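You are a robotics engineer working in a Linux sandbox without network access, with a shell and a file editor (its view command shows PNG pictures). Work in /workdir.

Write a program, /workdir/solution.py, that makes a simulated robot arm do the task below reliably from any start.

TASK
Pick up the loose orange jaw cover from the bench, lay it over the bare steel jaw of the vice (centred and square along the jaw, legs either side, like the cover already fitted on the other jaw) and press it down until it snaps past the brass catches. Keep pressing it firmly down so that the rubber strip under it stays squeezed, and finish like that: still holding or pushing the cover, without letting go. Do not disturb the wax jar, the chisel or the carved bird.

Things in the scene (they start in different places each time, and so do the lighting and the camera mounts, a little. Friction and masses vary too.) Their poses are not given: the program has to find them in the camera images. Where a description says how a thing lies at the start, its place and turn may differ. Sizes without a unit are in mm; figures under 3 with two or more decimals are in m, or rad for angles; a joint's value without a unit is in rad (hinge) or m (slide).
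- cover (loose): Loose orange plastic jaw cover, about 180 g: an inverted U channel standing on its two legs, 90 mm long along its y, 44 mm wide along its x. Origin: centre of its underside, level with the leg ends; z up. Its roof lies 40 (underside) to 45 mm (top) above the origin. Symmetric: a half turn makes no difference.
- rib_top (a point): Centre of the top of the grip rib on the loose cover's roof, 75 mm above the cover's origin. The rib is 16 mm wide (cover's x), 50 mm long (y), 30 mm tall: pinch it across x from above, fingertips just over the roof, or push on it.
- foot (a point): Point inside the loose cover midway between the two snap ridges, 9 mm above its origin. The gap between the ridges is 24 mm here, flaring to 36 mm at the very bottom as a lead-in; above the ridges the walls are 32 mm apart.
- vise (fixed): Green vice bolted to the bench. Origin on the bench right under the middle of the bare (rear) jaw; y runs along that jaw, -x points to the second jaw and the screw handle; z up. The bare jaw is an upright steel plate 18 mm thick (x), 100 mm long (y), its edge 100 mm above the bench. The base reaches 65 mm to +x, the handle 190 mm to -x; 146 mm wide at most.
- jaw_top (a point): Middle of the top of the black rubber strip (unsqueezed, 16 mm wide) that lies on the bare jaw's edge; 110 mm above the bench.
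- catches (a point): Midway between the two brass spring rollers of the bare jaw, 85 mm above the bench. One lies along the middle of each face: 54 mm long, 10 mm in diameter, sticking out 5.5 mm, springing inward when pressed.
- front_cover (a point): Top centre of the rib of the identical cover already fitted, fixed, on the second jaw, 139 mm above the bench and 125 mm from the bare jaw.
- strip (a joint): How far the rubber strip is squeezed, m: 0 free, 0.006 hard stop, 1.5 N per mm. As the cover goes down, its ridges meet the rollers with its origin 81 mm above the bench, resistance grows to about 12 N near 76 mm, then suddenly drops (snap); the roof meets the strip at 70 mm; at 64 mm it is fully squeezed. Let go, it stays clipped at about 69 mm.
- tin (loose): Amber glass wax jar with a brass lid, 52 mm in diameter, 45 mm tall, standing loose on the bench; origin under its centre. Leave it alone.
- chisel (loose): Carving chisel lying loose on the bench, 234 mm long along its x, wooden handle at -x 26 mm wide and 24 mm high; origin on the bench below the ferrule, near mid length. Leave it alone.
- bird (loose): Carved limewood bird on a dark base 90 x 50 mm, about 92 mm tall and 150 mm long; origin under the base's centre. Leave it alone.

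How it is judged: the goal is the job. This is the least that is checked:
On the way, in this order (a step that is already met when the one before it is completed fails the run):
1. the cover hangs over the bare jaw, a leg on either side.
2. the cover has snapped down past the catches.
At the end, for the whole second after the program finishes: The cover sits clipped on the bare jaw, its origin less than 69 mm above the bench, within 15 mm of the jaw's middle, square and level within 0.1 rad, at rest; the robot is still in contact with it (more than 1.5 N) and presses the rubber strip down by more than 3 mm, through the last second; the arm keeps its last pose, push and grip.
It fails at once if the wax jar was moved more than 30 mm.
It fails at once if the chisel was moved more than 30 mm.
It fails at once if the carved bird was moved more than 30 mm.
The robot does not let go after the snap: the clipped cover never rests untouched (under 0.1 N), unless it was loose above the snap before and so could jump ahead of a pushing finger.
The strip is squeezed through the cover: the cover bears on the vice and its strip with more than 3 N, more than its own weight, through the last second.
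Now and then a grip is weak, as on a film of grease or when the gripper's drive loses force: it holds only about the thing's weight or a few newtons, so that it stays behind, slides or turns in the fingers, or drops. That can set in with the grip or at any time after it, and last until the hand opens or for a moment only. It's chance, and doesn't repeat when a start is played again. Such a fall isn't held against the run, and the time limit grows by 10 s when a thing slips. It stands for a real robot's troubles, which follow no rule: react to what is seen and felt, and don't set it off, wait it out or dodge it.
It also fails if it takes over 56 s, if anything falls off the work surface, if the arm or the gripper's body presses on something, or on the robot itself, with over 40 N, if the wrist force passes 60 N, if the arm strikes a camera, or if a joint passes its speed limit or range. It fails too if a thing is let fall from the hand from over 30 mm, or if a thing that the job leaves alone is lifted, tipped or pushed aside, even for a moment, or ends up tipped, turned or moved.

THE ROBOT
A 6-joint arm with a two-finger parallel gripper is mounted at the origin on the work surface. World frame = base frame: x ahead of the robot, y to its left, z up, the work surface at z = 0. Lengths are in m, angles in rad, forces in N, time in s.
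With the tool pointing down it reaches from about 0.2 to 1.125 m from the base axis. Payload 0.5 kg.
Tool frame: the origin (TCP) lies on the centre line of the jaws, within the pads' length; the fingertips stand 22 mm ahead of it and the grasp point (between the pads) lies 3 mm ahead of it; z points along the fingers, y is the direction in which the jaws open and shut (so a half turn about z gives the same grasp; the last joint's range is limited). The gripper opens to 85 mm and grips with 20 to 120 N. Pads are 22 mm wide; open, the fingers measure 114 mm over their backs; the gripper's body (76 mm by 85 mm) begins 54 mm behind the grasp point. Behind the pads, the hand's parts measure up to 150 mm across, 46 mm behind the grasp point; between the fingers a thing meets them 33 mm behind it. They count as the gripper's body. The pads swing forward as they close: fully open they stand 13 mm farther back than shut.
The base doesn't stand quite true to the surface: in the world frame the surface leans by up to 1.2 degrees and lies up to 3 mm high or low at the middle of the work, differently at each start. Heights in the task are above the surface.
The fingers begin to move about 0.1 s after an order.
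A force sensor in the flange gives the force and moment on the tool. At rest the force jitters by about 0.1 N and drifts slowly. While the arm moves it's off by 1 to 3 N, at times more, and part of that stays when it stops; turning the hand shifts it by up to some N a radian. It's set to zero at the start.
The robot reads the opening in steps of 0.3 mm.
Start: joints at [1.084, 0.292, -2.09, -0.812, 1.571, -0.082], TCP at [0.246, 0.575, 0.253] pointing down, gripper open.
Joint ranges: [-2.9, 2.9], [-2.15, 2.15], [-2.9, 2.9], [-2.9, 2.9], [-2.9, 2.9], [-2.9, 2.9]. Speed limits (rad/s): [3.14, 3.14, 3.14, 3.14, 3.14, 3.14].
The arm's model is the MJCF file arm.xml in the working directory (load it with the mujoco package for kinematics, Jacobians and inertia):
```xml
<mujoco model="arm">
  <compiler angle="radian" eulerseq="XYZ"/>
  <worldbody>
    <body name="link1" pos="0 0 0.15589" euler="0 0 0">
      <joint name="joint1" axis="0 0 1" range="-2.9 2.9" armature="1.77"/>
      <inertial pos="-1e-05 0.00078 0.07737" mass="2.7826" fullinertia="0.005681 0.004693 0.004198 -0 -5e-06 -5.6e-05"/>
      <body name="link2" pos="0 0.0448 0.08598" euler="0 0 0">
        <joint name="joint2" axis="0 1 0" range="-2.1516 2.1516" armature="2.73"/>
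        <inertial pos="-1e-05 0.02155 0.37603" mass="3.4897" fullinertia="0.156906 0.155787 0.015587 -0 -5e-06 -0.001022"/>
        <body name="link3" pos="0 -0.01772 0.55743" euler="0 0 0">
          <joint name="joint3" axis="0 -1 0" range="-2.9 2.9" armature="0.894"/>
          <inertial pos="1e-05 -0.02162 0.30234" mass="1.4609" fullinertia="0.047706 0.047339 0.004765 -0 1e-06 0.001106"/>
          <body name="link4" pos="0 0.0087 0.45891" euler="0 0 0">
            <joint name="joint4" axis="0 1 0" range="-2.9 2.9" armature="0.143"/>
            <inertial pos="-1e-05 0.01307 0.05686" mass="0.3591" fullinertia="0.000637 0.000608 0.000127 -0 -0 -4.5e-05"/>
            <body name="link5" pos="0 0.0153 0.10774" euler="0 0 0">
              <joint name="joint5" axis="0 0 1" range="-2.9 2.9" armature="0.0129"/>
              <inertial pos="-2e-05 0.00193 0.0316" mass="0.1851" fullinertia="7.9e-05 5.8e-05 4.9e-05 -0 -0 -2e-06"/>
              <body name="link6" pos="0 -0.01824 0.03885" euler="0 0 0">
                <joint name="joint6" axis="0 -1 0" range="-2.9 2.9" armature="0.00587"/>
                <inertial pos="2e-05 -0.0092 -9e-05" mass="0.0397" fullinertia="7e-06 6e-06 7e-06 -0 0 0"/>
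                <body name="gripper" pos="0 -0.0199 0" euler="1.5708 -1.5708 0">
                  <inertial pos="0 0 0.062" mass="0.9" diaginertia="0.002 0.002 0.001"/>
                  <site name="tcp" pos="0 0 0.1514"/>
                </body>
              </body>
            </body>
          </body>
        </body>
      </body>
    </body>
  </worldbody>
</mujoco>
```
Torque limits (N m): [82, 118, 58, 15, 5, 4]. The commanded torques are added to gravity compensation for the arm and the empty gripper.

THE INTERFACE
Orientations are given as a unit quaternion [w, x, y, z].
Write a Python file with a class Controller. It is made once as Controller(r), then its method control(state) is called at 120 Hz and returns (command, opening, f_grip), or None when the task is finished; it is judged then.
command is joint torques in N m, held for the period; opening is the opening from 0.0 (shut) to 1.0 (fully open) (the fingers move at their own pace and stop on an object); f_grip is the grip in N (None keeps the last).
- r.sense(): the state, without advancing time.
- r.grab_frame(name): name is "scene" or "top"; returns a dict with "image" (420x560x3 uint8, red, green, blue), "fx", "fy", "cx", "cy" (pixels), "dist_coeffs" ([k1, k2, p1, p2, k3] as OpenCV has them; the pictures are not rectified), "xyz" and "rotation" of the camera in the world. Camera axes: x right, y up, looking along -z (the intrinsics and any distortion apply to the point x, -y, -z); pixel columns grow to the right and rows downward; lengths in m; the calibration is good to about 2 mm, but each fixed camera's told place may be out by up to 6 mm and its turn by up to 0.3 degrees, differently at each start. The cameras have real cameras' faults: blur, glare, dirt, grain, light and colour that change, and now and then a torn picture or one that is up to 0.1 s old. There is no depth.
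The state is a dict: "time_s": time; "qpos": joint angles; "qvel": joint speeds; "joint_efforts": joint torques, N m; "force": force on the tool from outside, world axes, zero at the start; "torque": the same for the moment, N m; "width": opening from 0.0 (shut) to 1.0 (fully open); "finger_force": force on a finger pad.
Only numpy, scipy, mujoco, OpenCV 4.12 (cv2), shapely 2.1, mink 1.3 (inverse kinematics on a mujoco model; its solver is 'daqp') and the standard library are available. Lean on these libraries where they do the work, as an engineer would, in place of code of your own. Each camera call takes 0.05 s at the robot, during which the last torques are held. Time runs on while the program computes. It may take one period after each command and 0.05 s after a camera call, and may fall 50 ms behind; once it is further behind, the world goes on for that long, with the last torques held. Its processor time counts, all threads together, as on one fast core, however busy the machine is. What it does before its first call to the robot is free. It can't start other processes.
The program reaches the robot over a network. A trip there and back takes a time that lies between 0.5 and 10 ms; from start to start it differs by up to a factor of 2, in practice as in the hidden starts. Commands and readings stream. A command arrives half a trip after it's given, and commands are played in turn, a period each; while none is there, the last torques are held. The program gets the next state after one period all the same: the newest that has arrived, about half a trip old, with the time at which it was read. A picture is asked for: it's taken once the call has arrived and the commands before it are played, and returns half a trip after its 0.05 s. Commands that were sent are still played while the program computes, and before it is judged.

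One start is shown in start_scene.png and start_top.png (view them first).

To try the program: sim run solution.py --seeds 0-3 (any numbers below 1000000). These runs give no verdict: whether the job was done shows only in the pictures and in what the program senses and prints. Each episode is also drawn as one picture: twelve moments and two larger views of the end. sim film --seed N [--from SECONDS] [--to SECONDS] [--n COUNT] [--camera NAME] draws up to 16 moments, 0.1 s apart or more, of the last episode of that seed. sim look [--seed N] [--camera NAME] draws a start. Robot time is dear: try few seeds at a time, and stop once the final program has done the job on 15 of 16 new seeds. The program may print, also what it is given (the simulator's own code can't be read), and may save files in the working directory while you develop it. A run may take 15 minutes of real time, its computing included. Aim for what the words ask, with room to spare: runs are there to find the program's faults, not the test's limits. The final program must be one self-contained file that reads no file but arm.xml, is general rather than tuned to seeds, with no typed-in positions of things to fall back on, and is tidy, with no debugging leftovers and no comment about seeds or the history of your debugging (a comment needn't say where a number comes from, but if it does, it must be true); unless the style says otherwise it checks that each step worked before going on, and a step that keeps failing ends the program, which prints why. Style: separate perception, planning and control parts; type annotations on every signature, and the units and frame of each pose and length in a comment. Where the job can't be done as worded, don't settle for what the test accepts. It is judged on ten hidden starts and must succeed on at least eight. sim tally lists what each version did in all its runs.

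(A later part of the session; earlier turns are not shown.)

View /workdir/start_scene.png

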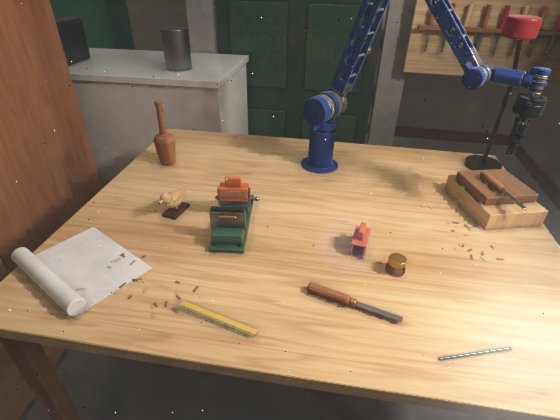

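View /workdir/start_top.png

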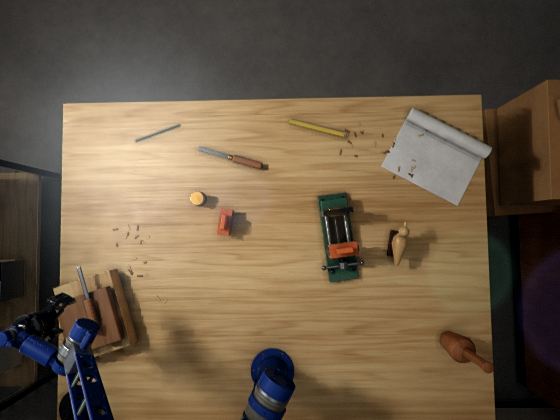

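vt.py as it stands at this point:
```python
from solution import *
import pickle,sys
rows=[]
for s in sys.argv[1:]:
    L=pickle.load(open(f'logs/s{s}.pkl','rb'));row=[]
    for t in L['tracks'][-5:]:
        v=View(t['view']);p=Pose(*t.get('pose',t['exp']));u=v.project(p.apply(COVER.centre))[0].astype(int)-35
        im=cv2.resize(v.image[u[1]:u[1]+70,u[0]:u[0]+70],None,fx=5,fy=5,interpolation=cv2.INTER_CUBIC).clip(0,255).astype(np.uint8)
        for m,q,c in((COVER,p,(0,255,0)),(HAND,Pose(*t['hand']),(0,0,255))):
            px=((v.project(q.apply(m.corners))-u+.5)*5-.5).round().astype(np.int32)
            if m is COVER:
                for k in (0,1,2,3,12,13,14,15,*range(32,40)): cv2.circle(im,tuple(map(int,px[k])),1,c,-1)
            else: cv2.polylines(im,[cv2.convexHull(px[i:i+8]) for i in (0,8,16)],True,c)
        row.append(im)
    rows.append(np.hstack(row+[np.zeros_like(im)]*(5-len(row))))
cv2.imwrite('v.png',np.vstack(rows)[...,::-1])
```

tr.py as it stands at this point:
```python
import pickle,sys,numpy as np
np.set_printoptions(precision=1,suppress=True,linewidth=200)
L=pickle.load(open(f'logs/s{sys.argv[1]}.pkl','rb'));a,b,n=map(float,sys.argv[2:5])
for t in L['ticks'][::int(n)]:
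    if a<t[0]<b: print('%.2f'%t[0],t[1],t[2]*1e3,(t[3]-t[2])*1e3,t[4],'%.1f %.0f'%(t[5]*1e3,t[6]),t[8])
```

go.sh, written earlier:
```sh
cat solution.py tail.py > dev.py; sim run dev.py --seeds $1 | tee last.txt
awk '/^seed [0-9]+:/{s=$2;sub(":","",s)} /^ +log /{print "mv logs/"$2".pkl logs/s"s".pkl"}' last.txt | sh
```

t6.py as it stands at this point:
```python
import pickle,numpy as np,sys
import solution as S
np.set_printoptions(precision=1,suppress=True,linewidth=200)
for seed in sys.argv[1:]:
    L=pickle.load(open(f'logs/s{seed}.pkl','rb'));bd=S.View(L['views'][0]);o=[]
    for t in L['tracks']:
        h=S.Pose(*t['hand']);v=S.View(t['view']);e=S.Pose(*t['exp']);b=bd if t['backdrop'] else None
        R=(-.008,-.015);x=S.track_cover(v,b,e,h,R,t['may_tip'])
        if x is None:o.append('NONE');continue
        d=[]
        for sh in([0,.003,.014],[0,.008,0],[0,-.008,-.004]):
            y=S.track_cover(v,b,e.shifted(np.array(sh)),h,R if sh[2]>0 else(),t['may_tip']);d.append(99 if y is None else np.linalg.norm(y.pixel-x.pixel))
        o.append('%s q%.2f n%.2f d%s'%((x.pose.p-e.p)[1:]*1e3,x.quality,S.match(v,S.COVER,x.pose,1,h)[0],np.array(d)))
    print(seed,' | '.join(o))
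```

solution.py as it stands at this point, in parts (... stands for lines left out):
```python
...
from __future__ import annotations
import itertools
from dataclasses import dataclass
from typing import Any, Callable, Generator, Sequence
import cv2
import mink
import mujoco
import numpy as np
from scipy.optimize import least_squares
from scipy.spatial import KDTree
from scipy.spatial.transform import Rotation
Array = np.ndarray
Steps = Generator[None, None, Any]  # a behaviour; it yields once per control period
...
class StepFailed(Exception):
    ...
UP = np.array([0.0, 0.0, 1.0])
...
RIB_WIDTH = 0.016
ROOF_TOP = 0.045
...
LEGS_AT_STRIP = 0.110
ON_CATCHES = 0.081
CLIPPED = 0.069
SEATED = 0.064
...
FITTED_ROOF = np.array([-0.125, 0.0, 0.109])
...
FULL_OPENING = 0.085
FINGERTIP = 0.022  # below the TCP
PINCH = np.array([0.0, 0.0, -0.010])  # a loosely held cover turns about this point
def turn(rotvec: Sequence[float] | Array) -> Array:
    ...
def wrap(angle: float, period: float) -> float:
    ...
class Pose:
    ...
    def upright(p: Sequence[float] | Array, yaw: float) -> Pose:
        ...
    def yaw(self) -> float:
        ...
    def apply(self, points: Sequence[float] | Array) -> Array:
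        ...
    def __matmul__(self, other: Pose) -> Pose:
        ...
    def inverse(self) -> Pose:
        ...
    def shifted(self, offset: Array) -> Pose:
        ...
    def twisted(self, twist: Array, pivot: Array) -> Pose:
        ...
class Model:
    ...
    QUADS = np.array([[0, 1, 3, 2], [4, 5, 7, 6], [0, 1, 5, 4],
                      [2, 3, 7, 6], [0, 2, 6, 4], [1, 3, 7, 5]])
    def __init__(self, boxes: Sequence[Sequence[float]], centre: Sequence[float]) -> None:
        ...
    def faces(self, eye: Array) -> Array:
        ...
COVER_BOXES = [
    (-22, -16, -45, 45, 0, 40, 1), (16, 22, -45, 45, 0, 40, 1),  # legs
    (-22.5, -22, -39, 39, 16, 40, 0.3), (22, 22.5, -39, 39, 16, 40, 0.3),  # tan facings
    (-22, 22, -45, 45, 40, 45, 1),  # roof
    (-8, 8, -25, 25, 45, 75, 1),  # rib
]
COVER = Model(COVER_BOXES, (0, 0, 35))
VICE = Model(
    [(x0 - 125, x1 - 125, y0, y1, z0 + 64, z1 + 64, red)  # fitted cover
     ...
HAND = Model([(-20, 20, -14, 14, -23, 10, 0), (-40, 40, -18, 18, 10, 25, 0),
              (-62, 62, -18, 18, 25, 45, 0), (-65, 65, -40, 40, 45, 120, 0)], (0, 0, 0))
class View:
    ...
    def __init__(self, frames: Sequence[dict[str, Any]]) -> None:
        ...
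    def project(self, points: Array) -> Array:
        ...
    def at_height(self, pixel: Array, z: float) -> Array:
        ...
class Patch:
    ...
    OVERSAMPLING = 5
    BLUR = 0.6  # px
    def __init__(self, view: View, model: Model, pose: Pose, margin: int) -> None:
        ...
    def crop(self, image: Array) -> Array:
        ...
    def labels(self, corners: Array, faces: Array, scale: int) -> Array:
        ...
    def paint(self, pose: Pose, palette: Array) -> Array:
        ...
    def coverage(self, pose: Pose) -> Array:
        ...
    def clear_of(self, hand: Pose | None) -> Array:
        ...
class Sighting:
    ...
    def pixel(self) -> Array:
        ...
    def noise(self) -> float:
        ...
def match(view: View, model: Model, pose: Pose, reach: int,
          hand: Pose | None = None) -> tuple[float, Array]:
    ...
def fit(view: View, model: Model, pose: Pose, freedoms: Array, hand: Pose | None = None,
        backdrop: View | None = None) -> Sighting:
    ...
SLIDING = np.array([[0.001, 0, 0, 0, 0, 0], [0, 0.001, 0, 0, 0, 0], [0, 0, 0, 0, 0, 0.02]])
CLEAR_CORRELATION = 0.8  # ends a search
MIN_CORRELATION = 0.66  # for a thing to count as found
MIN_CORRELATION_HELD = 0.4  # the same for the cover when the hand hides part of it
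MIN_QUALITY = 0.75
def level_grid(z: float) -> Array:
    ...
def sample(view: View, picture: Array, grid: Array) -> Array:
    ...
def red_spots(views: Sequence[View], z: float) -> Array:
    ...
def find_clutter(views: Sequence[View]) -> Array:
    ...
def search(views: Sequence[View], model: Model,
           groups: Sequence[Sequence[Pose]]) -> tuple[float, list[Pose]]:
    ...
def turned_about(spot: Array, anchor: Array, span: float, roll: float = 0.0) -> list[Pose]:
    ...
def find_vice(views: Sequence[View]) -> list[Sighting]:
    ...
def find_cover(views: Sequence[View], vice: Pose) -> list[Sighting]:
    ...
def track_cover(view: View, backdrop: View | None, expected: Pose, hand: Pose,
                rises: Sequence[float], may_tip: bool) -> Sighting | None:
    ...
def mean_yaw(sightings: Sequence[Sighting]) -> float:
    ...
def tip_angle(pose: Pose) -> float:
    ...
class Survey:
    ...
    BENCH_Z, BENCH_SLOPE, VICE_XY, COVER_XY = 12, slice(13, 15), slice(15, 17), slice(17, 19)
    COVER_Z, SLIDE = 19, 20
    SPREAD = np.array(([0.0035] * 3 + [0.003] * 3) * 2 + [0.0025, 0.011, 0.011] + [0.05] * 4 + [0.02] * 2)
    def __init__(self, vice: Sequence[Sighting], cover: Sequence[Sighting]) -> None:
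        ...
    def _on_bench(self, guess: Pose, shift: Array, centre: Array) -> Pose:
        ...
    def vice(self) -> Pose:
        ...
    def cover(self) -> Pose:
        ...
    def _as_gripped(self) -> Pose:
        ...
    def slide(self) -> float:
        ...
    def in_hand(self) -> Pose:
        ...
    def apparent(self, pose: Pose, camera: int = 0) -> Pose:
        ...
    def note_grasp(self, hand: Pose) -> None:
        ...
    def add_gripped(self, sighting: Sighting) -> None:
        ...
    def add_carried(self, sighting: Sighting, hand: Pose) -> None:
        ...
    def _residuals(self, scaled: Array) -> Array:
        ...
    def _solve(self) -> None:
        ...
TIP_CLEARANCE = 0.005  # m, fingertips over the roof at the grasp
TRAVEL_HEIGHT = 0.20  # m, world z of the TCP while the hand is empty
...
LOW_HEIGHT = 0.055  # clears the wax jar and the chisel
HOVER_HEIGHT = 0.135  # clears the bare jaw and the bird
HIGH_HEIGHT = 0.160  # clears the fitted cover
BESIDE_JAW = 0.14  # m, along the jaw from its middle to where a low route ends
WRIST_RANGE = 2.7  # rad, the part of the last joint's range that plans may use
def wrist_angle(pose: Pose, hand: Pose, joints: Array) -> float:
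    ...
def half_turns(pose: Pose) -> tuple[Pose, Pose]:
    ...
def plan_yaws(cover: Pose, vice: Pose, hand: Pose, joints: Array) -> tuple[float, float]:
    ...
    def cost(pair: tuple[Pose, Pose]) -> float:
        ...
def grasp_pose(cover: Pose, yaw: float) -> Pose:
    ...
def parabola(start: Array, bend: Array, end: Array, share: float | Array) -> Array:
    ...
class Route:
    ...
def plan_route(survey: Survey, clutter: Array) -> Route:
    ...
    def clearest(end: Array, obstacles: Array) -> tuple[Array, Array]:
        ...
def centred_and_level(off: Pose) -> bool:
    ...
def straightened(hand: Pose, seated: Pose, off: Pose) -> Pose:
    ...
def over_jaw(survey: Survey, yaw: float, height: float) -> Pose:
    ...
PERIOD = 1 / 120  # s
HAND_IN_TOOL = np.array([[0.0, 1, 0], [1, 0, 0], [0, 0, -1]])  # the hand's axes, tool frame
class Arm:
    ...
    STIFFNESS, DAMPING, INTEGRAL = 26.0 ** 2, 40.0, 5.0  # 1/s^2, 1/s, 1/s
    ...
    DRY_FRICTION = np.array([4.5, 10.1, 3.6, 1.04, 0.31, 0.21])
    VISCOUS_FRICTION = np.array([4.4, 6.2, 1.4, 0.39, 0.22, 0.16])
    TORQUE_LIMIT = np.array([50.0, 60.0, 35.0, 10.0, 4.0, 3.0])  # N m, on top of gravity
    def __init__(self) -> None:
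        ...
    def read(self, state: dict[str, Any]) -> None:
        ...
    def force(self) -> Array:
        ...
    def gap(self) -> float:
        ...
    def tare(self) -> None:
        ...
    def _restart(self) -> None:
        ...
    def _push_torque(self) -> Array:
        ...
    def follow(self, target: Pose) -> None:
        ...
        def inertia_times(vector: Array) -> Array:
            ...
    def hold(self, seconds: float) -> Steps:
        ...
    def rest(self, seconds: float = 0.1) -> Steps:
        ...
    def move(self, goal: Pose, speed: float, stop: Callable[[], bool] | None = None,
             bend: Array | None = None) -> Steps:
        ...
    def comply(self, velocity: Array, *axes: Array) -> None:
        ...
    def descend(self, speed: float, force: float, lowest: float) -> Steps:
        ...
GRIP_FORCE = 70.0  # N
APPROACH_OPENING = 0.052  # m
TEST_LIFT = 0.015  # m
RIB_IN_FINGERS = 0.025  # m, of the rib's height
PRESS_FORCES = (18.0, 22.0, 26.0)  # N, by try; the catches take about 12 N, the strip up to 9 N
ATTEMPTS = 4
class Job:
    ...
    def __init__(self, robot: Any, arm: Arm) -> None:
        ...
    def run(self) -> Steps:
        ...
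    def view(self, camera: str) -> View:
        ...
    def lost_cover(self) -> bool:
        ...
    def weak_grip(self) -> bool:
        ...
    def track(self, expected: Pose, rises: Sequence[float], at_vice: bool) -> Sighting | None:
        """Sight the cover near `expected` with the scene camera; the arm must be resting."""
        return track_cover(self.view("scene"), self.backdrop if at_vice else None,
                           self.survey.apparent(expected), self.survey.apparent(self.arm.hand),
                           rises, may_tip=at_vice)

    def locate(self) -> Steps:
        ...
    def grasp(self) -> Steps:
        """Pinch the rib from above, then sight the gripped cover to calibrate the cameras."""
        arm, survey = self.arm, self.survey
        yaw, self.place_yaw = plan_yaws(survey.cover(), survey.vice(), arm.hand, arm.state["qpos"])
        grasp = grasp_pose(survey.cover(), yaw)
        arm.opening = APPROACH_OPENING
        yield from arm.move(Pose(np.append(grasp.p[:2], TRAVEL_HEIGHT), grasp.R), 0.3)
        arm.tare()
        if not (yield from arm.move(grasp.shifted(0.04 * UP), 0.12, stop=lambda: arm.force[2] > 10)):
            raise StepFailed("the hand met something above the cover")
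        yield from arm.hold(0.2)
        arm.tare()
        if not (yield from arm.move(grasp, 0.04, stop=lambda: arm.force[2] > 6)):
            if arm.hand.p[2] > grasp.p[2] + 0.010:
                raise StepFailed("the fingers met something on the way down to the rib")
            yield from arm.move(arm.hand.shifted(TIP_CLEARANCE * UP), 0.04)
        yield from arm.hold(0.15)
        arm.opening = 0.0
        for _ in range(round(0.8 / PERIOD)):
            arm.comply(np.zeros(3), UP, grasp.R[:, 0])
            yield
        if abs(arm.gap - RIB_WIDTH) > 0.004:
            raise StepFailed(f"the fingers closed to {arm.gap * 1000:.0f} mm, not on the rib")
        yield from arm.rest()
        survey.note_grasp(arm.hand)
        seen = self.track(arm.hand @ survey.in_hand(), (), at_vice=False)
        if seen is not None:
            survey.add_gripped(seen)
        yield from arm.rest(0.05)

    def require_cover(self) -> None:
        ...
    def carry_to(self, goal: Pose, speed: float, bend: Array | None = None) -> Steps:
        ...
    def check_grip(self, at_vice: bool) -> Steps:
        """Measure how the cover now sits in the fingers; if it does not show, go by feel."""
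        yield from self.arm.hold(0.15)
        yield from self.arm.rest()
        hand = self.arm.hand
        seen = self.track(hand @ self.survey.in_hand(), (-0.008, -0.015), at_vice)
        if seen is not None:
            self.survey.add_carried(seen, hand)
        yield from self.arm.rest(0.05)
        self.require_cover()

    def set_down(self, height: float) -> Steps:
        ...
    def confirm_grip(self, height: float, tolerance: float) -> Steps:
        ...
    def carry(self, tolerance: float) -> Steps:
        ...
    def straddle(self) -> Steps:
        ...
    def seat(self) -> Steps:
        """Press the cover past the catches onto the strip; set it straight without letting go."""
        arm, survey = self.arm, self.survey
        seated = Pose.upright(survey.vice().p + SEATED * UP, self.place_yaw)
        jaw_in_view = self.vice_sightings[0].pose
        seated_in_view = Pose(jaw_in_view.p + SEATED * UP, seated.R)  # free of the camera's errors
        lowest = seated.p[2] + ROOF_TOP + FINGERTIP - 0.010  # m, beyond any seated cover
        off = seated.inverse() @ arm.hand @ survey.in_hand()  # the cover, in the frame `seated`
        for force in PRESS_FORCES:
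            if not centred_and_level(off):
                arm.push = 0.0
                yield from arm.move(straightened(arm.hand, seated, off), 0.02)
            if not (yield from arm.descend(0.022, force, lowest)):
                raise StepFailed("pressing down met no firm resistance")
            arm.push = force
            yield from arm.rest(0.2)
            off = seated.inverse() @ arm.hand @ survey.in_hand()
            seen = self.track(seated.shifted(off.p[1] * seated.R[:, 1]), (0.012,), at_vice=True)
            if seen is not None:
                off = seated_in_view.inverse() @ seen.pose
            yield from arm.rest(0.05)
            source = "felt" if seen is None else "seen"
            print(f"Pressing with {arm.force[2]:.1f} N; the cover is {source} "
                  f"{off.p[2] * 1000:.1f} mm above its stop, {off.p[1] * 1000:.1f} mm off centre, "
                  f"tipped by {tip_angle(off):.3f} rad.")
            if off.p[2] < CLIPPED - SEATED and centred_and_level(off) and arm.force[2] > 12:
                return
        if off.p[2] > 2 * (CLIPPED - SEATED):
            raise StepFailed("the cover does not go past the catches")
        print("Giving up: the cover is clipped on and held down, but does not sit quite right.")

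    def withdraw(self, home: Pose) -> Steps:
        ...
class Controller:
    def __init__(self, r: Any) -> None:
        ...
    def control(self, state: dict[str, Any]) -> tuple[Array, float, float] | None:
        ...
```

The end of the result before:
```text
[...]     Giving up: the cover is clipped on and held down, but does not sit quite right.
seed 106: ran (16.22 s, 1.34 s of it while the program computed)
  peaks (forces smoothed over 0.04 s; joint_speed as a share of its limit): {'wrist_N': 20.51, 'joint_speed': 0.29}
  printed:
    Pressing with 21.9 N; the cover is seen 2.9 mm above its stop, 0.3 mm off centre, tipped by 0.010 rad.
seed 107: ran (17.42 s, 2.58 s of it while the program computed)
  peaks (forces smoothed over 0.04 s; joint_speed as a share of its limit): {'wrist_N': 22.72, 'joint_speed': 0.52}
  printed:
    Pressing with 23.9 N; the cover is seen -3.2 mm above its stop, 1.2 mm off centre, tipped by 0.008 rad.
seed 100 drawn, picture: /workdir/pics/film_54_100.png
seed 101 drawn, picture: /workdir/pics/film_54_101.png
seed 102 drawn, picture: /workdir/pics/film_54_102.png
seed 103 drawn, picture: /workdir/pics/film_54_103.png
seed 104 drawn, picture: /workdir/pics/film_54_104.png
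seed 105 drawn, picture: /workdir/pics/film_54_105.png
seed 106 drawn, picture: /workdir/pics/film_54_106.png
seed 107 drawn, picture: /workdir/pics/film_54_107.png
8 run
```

```bash
cd /workdir; sh go.sh 105 | cut -c1-200; python vt.py 105; python tr.py 105 11 15 6 | grep seat
```

View /workdir/v.png

```text
seed 105: ran (16.35 s, 1.25 s of it while the program computed)
  peaks (forces smoothed over 0.04 s; joint_speed as a share of its limit): {'wrist_N': 28.45, 'joint_speed': 0.44}
  printed:
    1.1 locate vice [634.5 -27.7   2. ] 0 chi 7.7 cover [622.4 230.2   2. ] 2 F [ 0.2 -0.1  0.2] gap 85.0 ff 0
       track [ 0.1  0.4 -2.8] tip -0.001 q 0.97 ncc 0.66
    6.2 grasp vice [631.6 -27.9   1.9] 0 chi 8.5 inhand [  0.    0.2 -72.9] slide 0.0 in vice [ -7.9 258.5  -0.4] F [ 0.7 -0.2  1.8] gap 14.6 ff 70
       track [-0.1 -0.7  3.7] tip -0.001 q 0.97 ncc 0.70
    7.1 check_grip vice [633.1 -27.9   2.1] 0 chi 15.7 inhand [  0.   -0.2 -71.4] slide -1.0 in vice [ -9.8 258.   15.1] F [ 0.3 -0.1 -2.6] gap 14.6 ff 70
       track [ 0.   1.1 -2. ] tip -0.001 q 0.95 ncc 0.66
    8.8 check_grip vice [631.5 -27.5   1.5] 0 chi 9.2 inhand [  0.    0.9 -73. ] slide -0.4 in vice [  2.6 140.9  53.9] F [ 0.2  0.5 -2.4] gap 14.6 ff 70
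    10.0 carry vice [631.5 -27.5   1.5] 0 chi 9.2 inhand [  0.    0.9 -73. ] slide -0.4 in vice [  0.1   0.3 135.5] F [ 0.1  0.4 -2.4] gap 14.6 ff 70
       track [-0.2  2.   3.5] tip 0.014 q 0.96 ncc 0.60
    10.7 check_grip vice [632.6 -27.4   0.9] 0 chi 15.4 inhand [  0.    1.3 -71.8] slide -1.0 in vice [ -1.    0.5 137.3] F [ 0.1  0.3 -2.3] gap 14.6 ff 70
    12.2 straddle vice [632.6 -27.4   0.9] 0 chi 15.4 inhand [  0.    1.3 -71.8] slide -1.0 in vice [ 0.   0.1 90.8] F [ 0.   0.3 -0.4] gap 14.6 ff 70
       track [-0.   0.6 -0.1] tip 0.007 q 0.94 ncc 0.66
    Pressing with 23.2 N; the cover is seen 7.2 mm above its stop, 1.9 mm off centre, tipped by 0.007 rad.
       track [-0.   0.7  0.1] tip 0.009 q 0.94 ncc 0.67
    Pressing with 23.4 N; the cover is seen 7.3 mm above its stop, 2.0 mm off centre, tipped by 0.009 rad.
       track [-0.   0.7  0. ] tip 0.009 q 0.94 ncc 0.65
    Pressing with 30.0 N; the cover is seen 7.3 mm above its stop, 2.0 mm off centre, tipped by 0.009 rad.
    Giving up: the cover is clipped on and held down, but does not sit quite right.
    15.1 seat vice [632.6 -27.4   0.9] 0 chi 15.4 inhand [  0.    1.3 -71.8] slide -1.0 in vice [ 0.7 -0.1 65.6] F [-2.2  0.3 30. ] gap 14.6 ff 74
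    log 497151
seed 105 drawn, picture: /workdir/pics/film_55_105.png
1 run
12.22 seat [632.5 -28.6 163.2] [ 0.1 -0.1 -0.2] [-0.8  0.  -0.9] 14.6 70 [-5.5 11.6 -1.7 -1.6 -0.1 -0.2]
12.27 seat [632.9 -28.6 162.6] [-0.3 -0.  -0.5] [-0.1 -0.   0.6] 14.6 70 [-4.4 10.1 -2.7 -1.3 -0.1 -0.2]
12.32 seat [632.6 -28.7 161.2] [-0.   0.  -0.2] [-0.2  0.1  0. ] 14.6 70 [-4.3  9.1 -2.4 -1.4 -0.1 -0.2]
12.37 seat [632.6 -28.7 160. ] [ 0.   0.  -0.1] [-0.2  0.  -0.2] 14.6 70 [-4.3  9.3 -2.6 -1.4 -0.1 -0.2]
12.42 seat [632.6 -28.7 159. ] [ 0.   0.  -0.1] [ 0.1  0.2 -0.3] 14.6 70 [-4.5  9.5 -2.7 -1.3 -0.1 -0.2]
12.47 seat [632.6 -28.7 157.9] [-0.   0.  -0.2] [ 0.1  0.1 -0.2] 14.6 70 [-4.1  9.2 -2.4 -1.4 -0.1 -0.2]
12.52 seat [632.6 -28.7 156.8] [-0.   0.  -0.2] [-0.1  0.1 -0.3] 14.6 70 [-4.2  9.3 -2.6 -1.3 -0.1 -0.2]
12.57 seat [632.4 -28.7 155.7] [ 0.2  0.  -0.2] [-2.5 -0.2  3.5] 14.6 71 [-4.4 11.3 -2.5 -1.4 -0.1 -0.2]
12.62 seat [632.7 -28.7 155.2] [-0.2  0.  -0.7] [-2.6  0.2  6.9] 14.6 71 [-4.5 14.2 -4.4 -0.7 -0.1 -0.2]
12.67 seat [632.9 -28.8 154.6] [-0.4  0.1 -0.9] [-2.4  0.2  9.5] 14.6 71 [-4.5 15.5 -5.2 -0.2 -0.1 -0.2]
12.72 seat [632.9 -28.7 153.7] [-0.4  0.1 -0.8] [-2.4 -0.  11.3] 14.6 72 [-4.5 16.1 -5.7  0.1 -0.1 -0.2]
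12.77 seat [632.6 -28.7 152.6] [-0.1  0.  -0.3] [-1.6 -0.1 10.6] 14.6 71 [-4.5 15.5 -5.6 -0.  -0.1 -0.2]
12.82 seat [632.  -28.7 151.1] [ 0.4 -0.   0.6] [ 0.2 -0.3  6.5] 14.6 70 [-4.3 12.2 -4.5 -0.5 -0.1 -0.2]
12.87 seat [631.6 -28.6 149.5] [ 0.8 -0.1  1.3] [ 2.  -0.6  1.2] 14.6 70 [-4.4  8.5 -3.6 -1.  -0.1 -0.2]
12.92 seat [631.6 -28.6 148.3] [ 0.8 -0.1  1.4] [ 2.2 -0.2 -2.9] 14.6 69 [-4.4  5.9 -2.2 -1.5 -0.1 -0.2]
12.97 seat [631.8 -28.6 147.6] [ 0.7 -0.1  1.1] [ 1.7  0.1 -5.2] 14.6 69 [-4.4  5.9 -1.8 -1.8 -0.1 -0.2]
13.02 seat [631.8 -28.6 146.9] [ 0.6 -0.1  0.7] [ 1.4  0.2 -6.4] 14.6 69 [-4.5  5.8 -1.1 -2.  -0.1 -0.2]
13.07 seat [632.2 -28.6 146.3] [ 0.3 -0.   0.2] [ 1.4  0.2 -5.4] 14.6 69 [-4.4  7.  -1.9 -1.7 -0.1 -0.2]
13.12 seat [632.5 -28.7 145.8] [-0.   0.  -0.4] [-0.6 -0.1 -1.2] 14.6 70 [-4.3  9.7 -2.3 -1.5 -0.1 -0.2]
13.17 seat [632.9 -28.7 145.2] [-0.4  0.  -0.9] [-0.4  0.2 -0.2] 14.6 70 [-4.6 10.1 -2.8 -1.3 -0.1 -0.2]
13.22 seat [633.1 -28.8 144.3] [-0.6  0.1 -1.1] [-0.4  0.4  0.4] 14.6 70 [-4.4  9.8 -2.7 -1.3 -0.1 -0.2]
13.27 seat [633.1 -28.8 143.1] [-0.6  0.1 -1. ] [-0.7  0.4  1.6] 14.6 70 [-4.3 11.  -3.  -1.1 -0.1 -0.2]
13.32 seat [633.1 -28.8 142. ] [-0.6  0.1 -1. ] [-0.9  0.1  3.3] 14.6 70 [-4.5 11.7 -3.5 -0.9 -0.1 -0.2]
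13.37 seat [633.1 -28.8 140.9] [-0.6  0.1 -1. ] [-1.1  0.2  4.8] 14.6 71 [-4.2 12.7 -4.1 -0.7 -0.1 -0.2]
13.42 seat [633.1 -28.8 139.8] [-0.6  0.1 -0.9] [-1.3 -0.1  6.5] 14.6 71 [-4.3 13.3 -4.6 -0.4 -0.1 -0.2]
13.47 seat [633.1 -28.8 138.9] [-0.6  0.1 -0.8] [-0.9 -0.1  8.1] 14.6 71 [-4.5 14.4 -5.4 -0.1 -0.1 -0.2]
13.52 seat [633.1 -28.8 138.5] [-0.7  0.1 -1.1] [-4.4  0.4 17.1] 14.6 73 [-5.1 19.3 -7.   0.7 -0.1 -0.2]
13.57 seat [633.1 -28.8 138.5] [-0.8  0.1 -1.4] [-2.3  0.3 20.4] 14.6 73 [-4.7 23.2 -8.6  2.9 -0.1 -0.2]
13.62 seat [633.1 -28.8 138.4] [-0.8  0.1 -1.3] [-2.5  0.3 22.7] 14.6 73 [-0.  11.4 -6.6  2.7  0.   0. ]
13.67 seat [633.1 -28.8 138.4] [-0.8  0.1 -1.3] [-2.6  0.2 23.1] 14.6 73 [-0.  11.4 -6.6  2.7  0.   0. ]
13.72 seat [633.1 -28.8 138.4] [-0.8  0.1 -1.3] [-2.5  0.2 23.1] 14.6 73 [-0.  11.4 -6.6  2.7  0.   0. ]
13.77 seat [633.1 -28.8 138.4] [-0.8  0.1 -1.3] [-2.5  0.4 23.1] 14.6 73 [-0.  11.4 -6.6  2.7  0.   0. ]
13.97 seat [633.  -28.8 138.4] [ 0.  0. -0.] [-2.5  0.3 23.2] 14.6 73 [-0.  11.4 -6.6  2.7  0.   0. ]
14.03 seat [633.1 -28.8 138.4] [-0.1  0.  -0.1] [-2.5  0.3 23.2] 14.6 73 [-0.  16.3 -8.9  2.5  0.  -0. ]
14.07 seat [633.1 -28.7 138.4] [-0.1 -0.  -0.2] [-2.6  0.3 23. ] 14.6 73 [-0.2 18.7 -9.7  2.5  0.  -0. ]
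14.12 seat [633.  -28.8 138.4] [-0.1  0.  -0.1] [-1.9  0.2 23.3] 14.6 73 [-0.  13.9 -8.   3.2  0.   0. ]
14.18 seat [633.1 -28.8 138.4] [-0.1 -0.  -0.2] [-1.7  0.1 23.2] 14.6 73 [-0.  13.9 -8.   3.2  0.   0. ]
14.22 seat [633.  -28.8 138.4] [-0.1  0.  -0.2] [-1.8  0.3 23.3] 14.6 73 [-0.  13.9 -8.   3.2  0.   0. ]
14.28 seat [633.1 -28.8 138.4] [-0.1  0.  -0.2] [-1.8  0.2 23.2] 14.6 73 [-0.  13.9 -8.   3.2  0.   0. ]
14.47 seat [633.  -28.8 138.4] [ 0. -0.  0.] [-1.7  0.  23.4] 14.6 73 [-0.  13.9 -8.   3.2  0.   0. ]
14.53 seat [633.  -28.8 138.4] [-0.  -0.  -0.1] [-1.8  0.1 23.4] 14.6 73 [-0.2 23.4 -9.3  2.6  0.   0. ]
14.57 seat [633.1 -28.8 138.4] [-0.  -0.  -0.4] [-2.   0.1 23.6] 14.6 73 [ -0.2  24.5 -10.    2.5  -0.    0. ]
14.62 seat [633.  -28.8 138.3] [-0.1 -0.  -0.5] [-2.3  0.3 27.8] 14.6 74 [ -0.2  26.8 -10.7   2.7   0.    0. ]
14.68 seat [633.  -28.8 138.3] [-0.1 -0.  -0.5] [-2.1  0.3 29.7] 14.6 74 [-0.  16.4 -9.5  3.8  0.   0. ]
14.72 seat [633.  -28.8 138.3] [-0.1  0.  -0.5] [-2.2  0.4 29.9] 14.6 74 [-0.  16.4 -9.5  3.8  0.   0. ]
14.78 seat [633.1 -28.7 138.3] [-0.1 -0.  -0.5] [-2.1  0.2 30.1] 14.6 74 [-0.  16.4 -9.5  3.8  0.   0. ]
14.82 seat [633.  -28.7 138.3] [-0.1 -0.  -0.5] [-2.1  0.3 30. ] 14.6 74 [-0.  16.4 -9.5  3.8  0.   0. ]
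```

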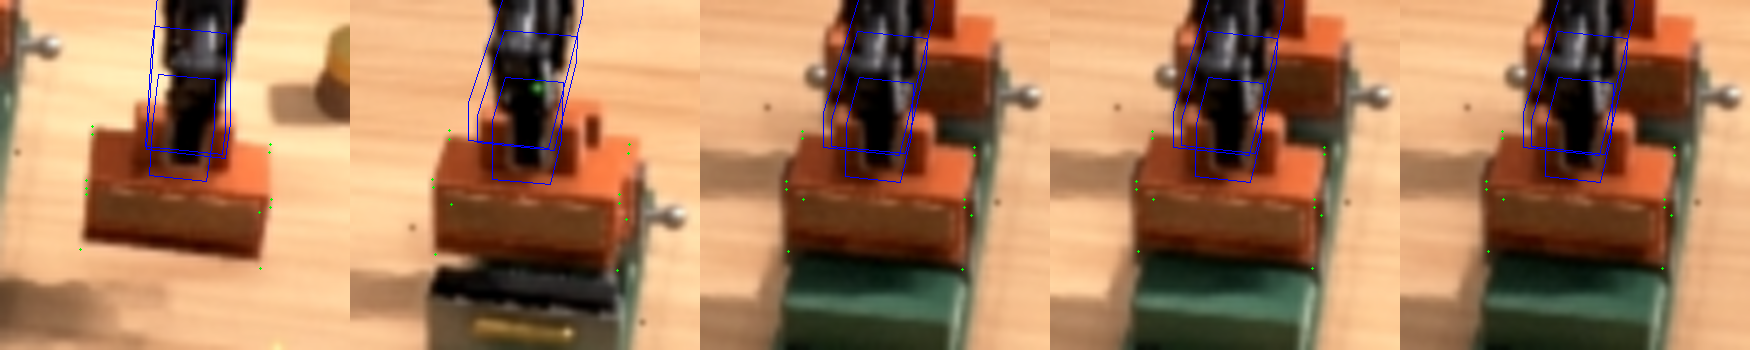

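```bash
cd /workdir; python - <<'E'
s=open('solution.py').read()
def rep(a,b):
    global s
    assert s.count(a)==1,a
    s=s.replace(a,b)
rep('''        """Sight the cover near `expected` with the scene camera; the arm must be resting."""
        return track_cover(self.view("scene"), self.backdrop if at_vice else None,
                           self.survey.apparent(expected), self.survey.apparent(self.arm.hand),
                           rises, may_tip=at_vice)
''','''        """Sight the cover near `expected`, a pose as it seems to the scene camera.

        The arm must be resting. `rises` (m) are other heights, above that pose, to try."""
        return track_cover(self.view("scene"), self.backdrop if at_vice else None, expected,
                           self.survey.apparent(self.arm.hand), rises, may_tip=at_vice)
''')
rep("self.track(arm.hand @ survey.in_hand(), (), at_vice=False)","self.track(survey.apparent(arm.hand @ survey.in_hand()), (), at_vice=False)")
rep("self.track(hand @ self.survey.in_hand(), (-0.008","self.track(self.survey.apparent(hand @ self.survey.in_hand()), (-0.008")
rep("""        jaw_in_view = self.vice_sightings[0].pose
        seated_in_view = Pose(jaw_in_view.p + SEATED * UP, seated.R)  # free of the camera's errors
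""","""        # The same pose as it seems to the scene camera, whose errors then drop out of the check.
        seated_in_view = Pose(self.vice_sightings[0].pose.p + SEATED * UP, seated.R)
""")
rep("""            off = seated.inverse() @ arm.hand @ survey.in_hand()
            seen = self.track(seated.shifted(off.p[1] * seated.R[:, 1]), (0.012,), at_vice=True)
            if seen is not None:
                off = seated_in_view.inverse() @ seen.pose
""","""            felt = seated.inverse() @ arm.hand @ survey.in_hand()
            seen = self.track(seated_in_view.shifted(felt.p[1] * seated.R[:, 1]), (0.012,), at_vice=True)
            off = felt if seen is None else seated_in_view.inverse() @ seen.pose
""")
rep("if off.p[2] > 2 * (CLIPPED - SEATED):","if min(off.p[2], felt.p[2]) > 2 * (CLIPPED - SEATED):")
open('solution.py','w').write(s)
E
cat > t11.py <<'E'
from solution import *
import pickle
from multiprocessing import Pool
def f(seed):
    L=pickle.load(open(f'logs/s{seed}.pkl','rb'));bd=View(L['views'][0]);v=find_vice([bd,View(L['views'][1])])[0];t=L['tracks'][-1]
    e=Pose(v.pose.p+SEATED*UP,t['exp'][1]);x=track_cover(View(t['view']),bd,e,Pose(*t['hand']),(.012,),True);o=e.inverse()@x.pose
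    return seed,(o.p*1e3).round(1),round(tip_angle(o),3)
with Pool(4) as p:
    for r in p.map(f,[*range(10),11,12,14,15,16,105]):print(*r)
E
OMP_NUM_THREADS=1 python t11.py
```

```text
0 [ 0.2 -1.5  1.6] -0.031
1 [-0.6 -2.1 -1. ] -0.006
2 [ 0.2 -1.1  1.6] -0.02
3 [-0.1 -0.2  0.1] -0.024
4 [ 0.3 -0.8  0.5] 0.002
5 [-0.2  0.8  1.1] 0.006
6 [ 0.2 -0.9  0. ] -0.003
7 [-0.2  0.8  2.1] 0.002
8 [-0.  -1.3  0.5] -0.024
9 [ 0.  -0.2 -0.3] 0.002
11 [-0.6  0.2 -0.3] -0.025
12 [-0.3  1.6  4.6] 0.031
14 [-0.   1.7 -1.2] 0.01
15 [0.1 0.4 0.2] 0.022
16 [-0.2  1.4  1.5] 0.021
105 [-0.   0.6 -0.3] 0.012
```

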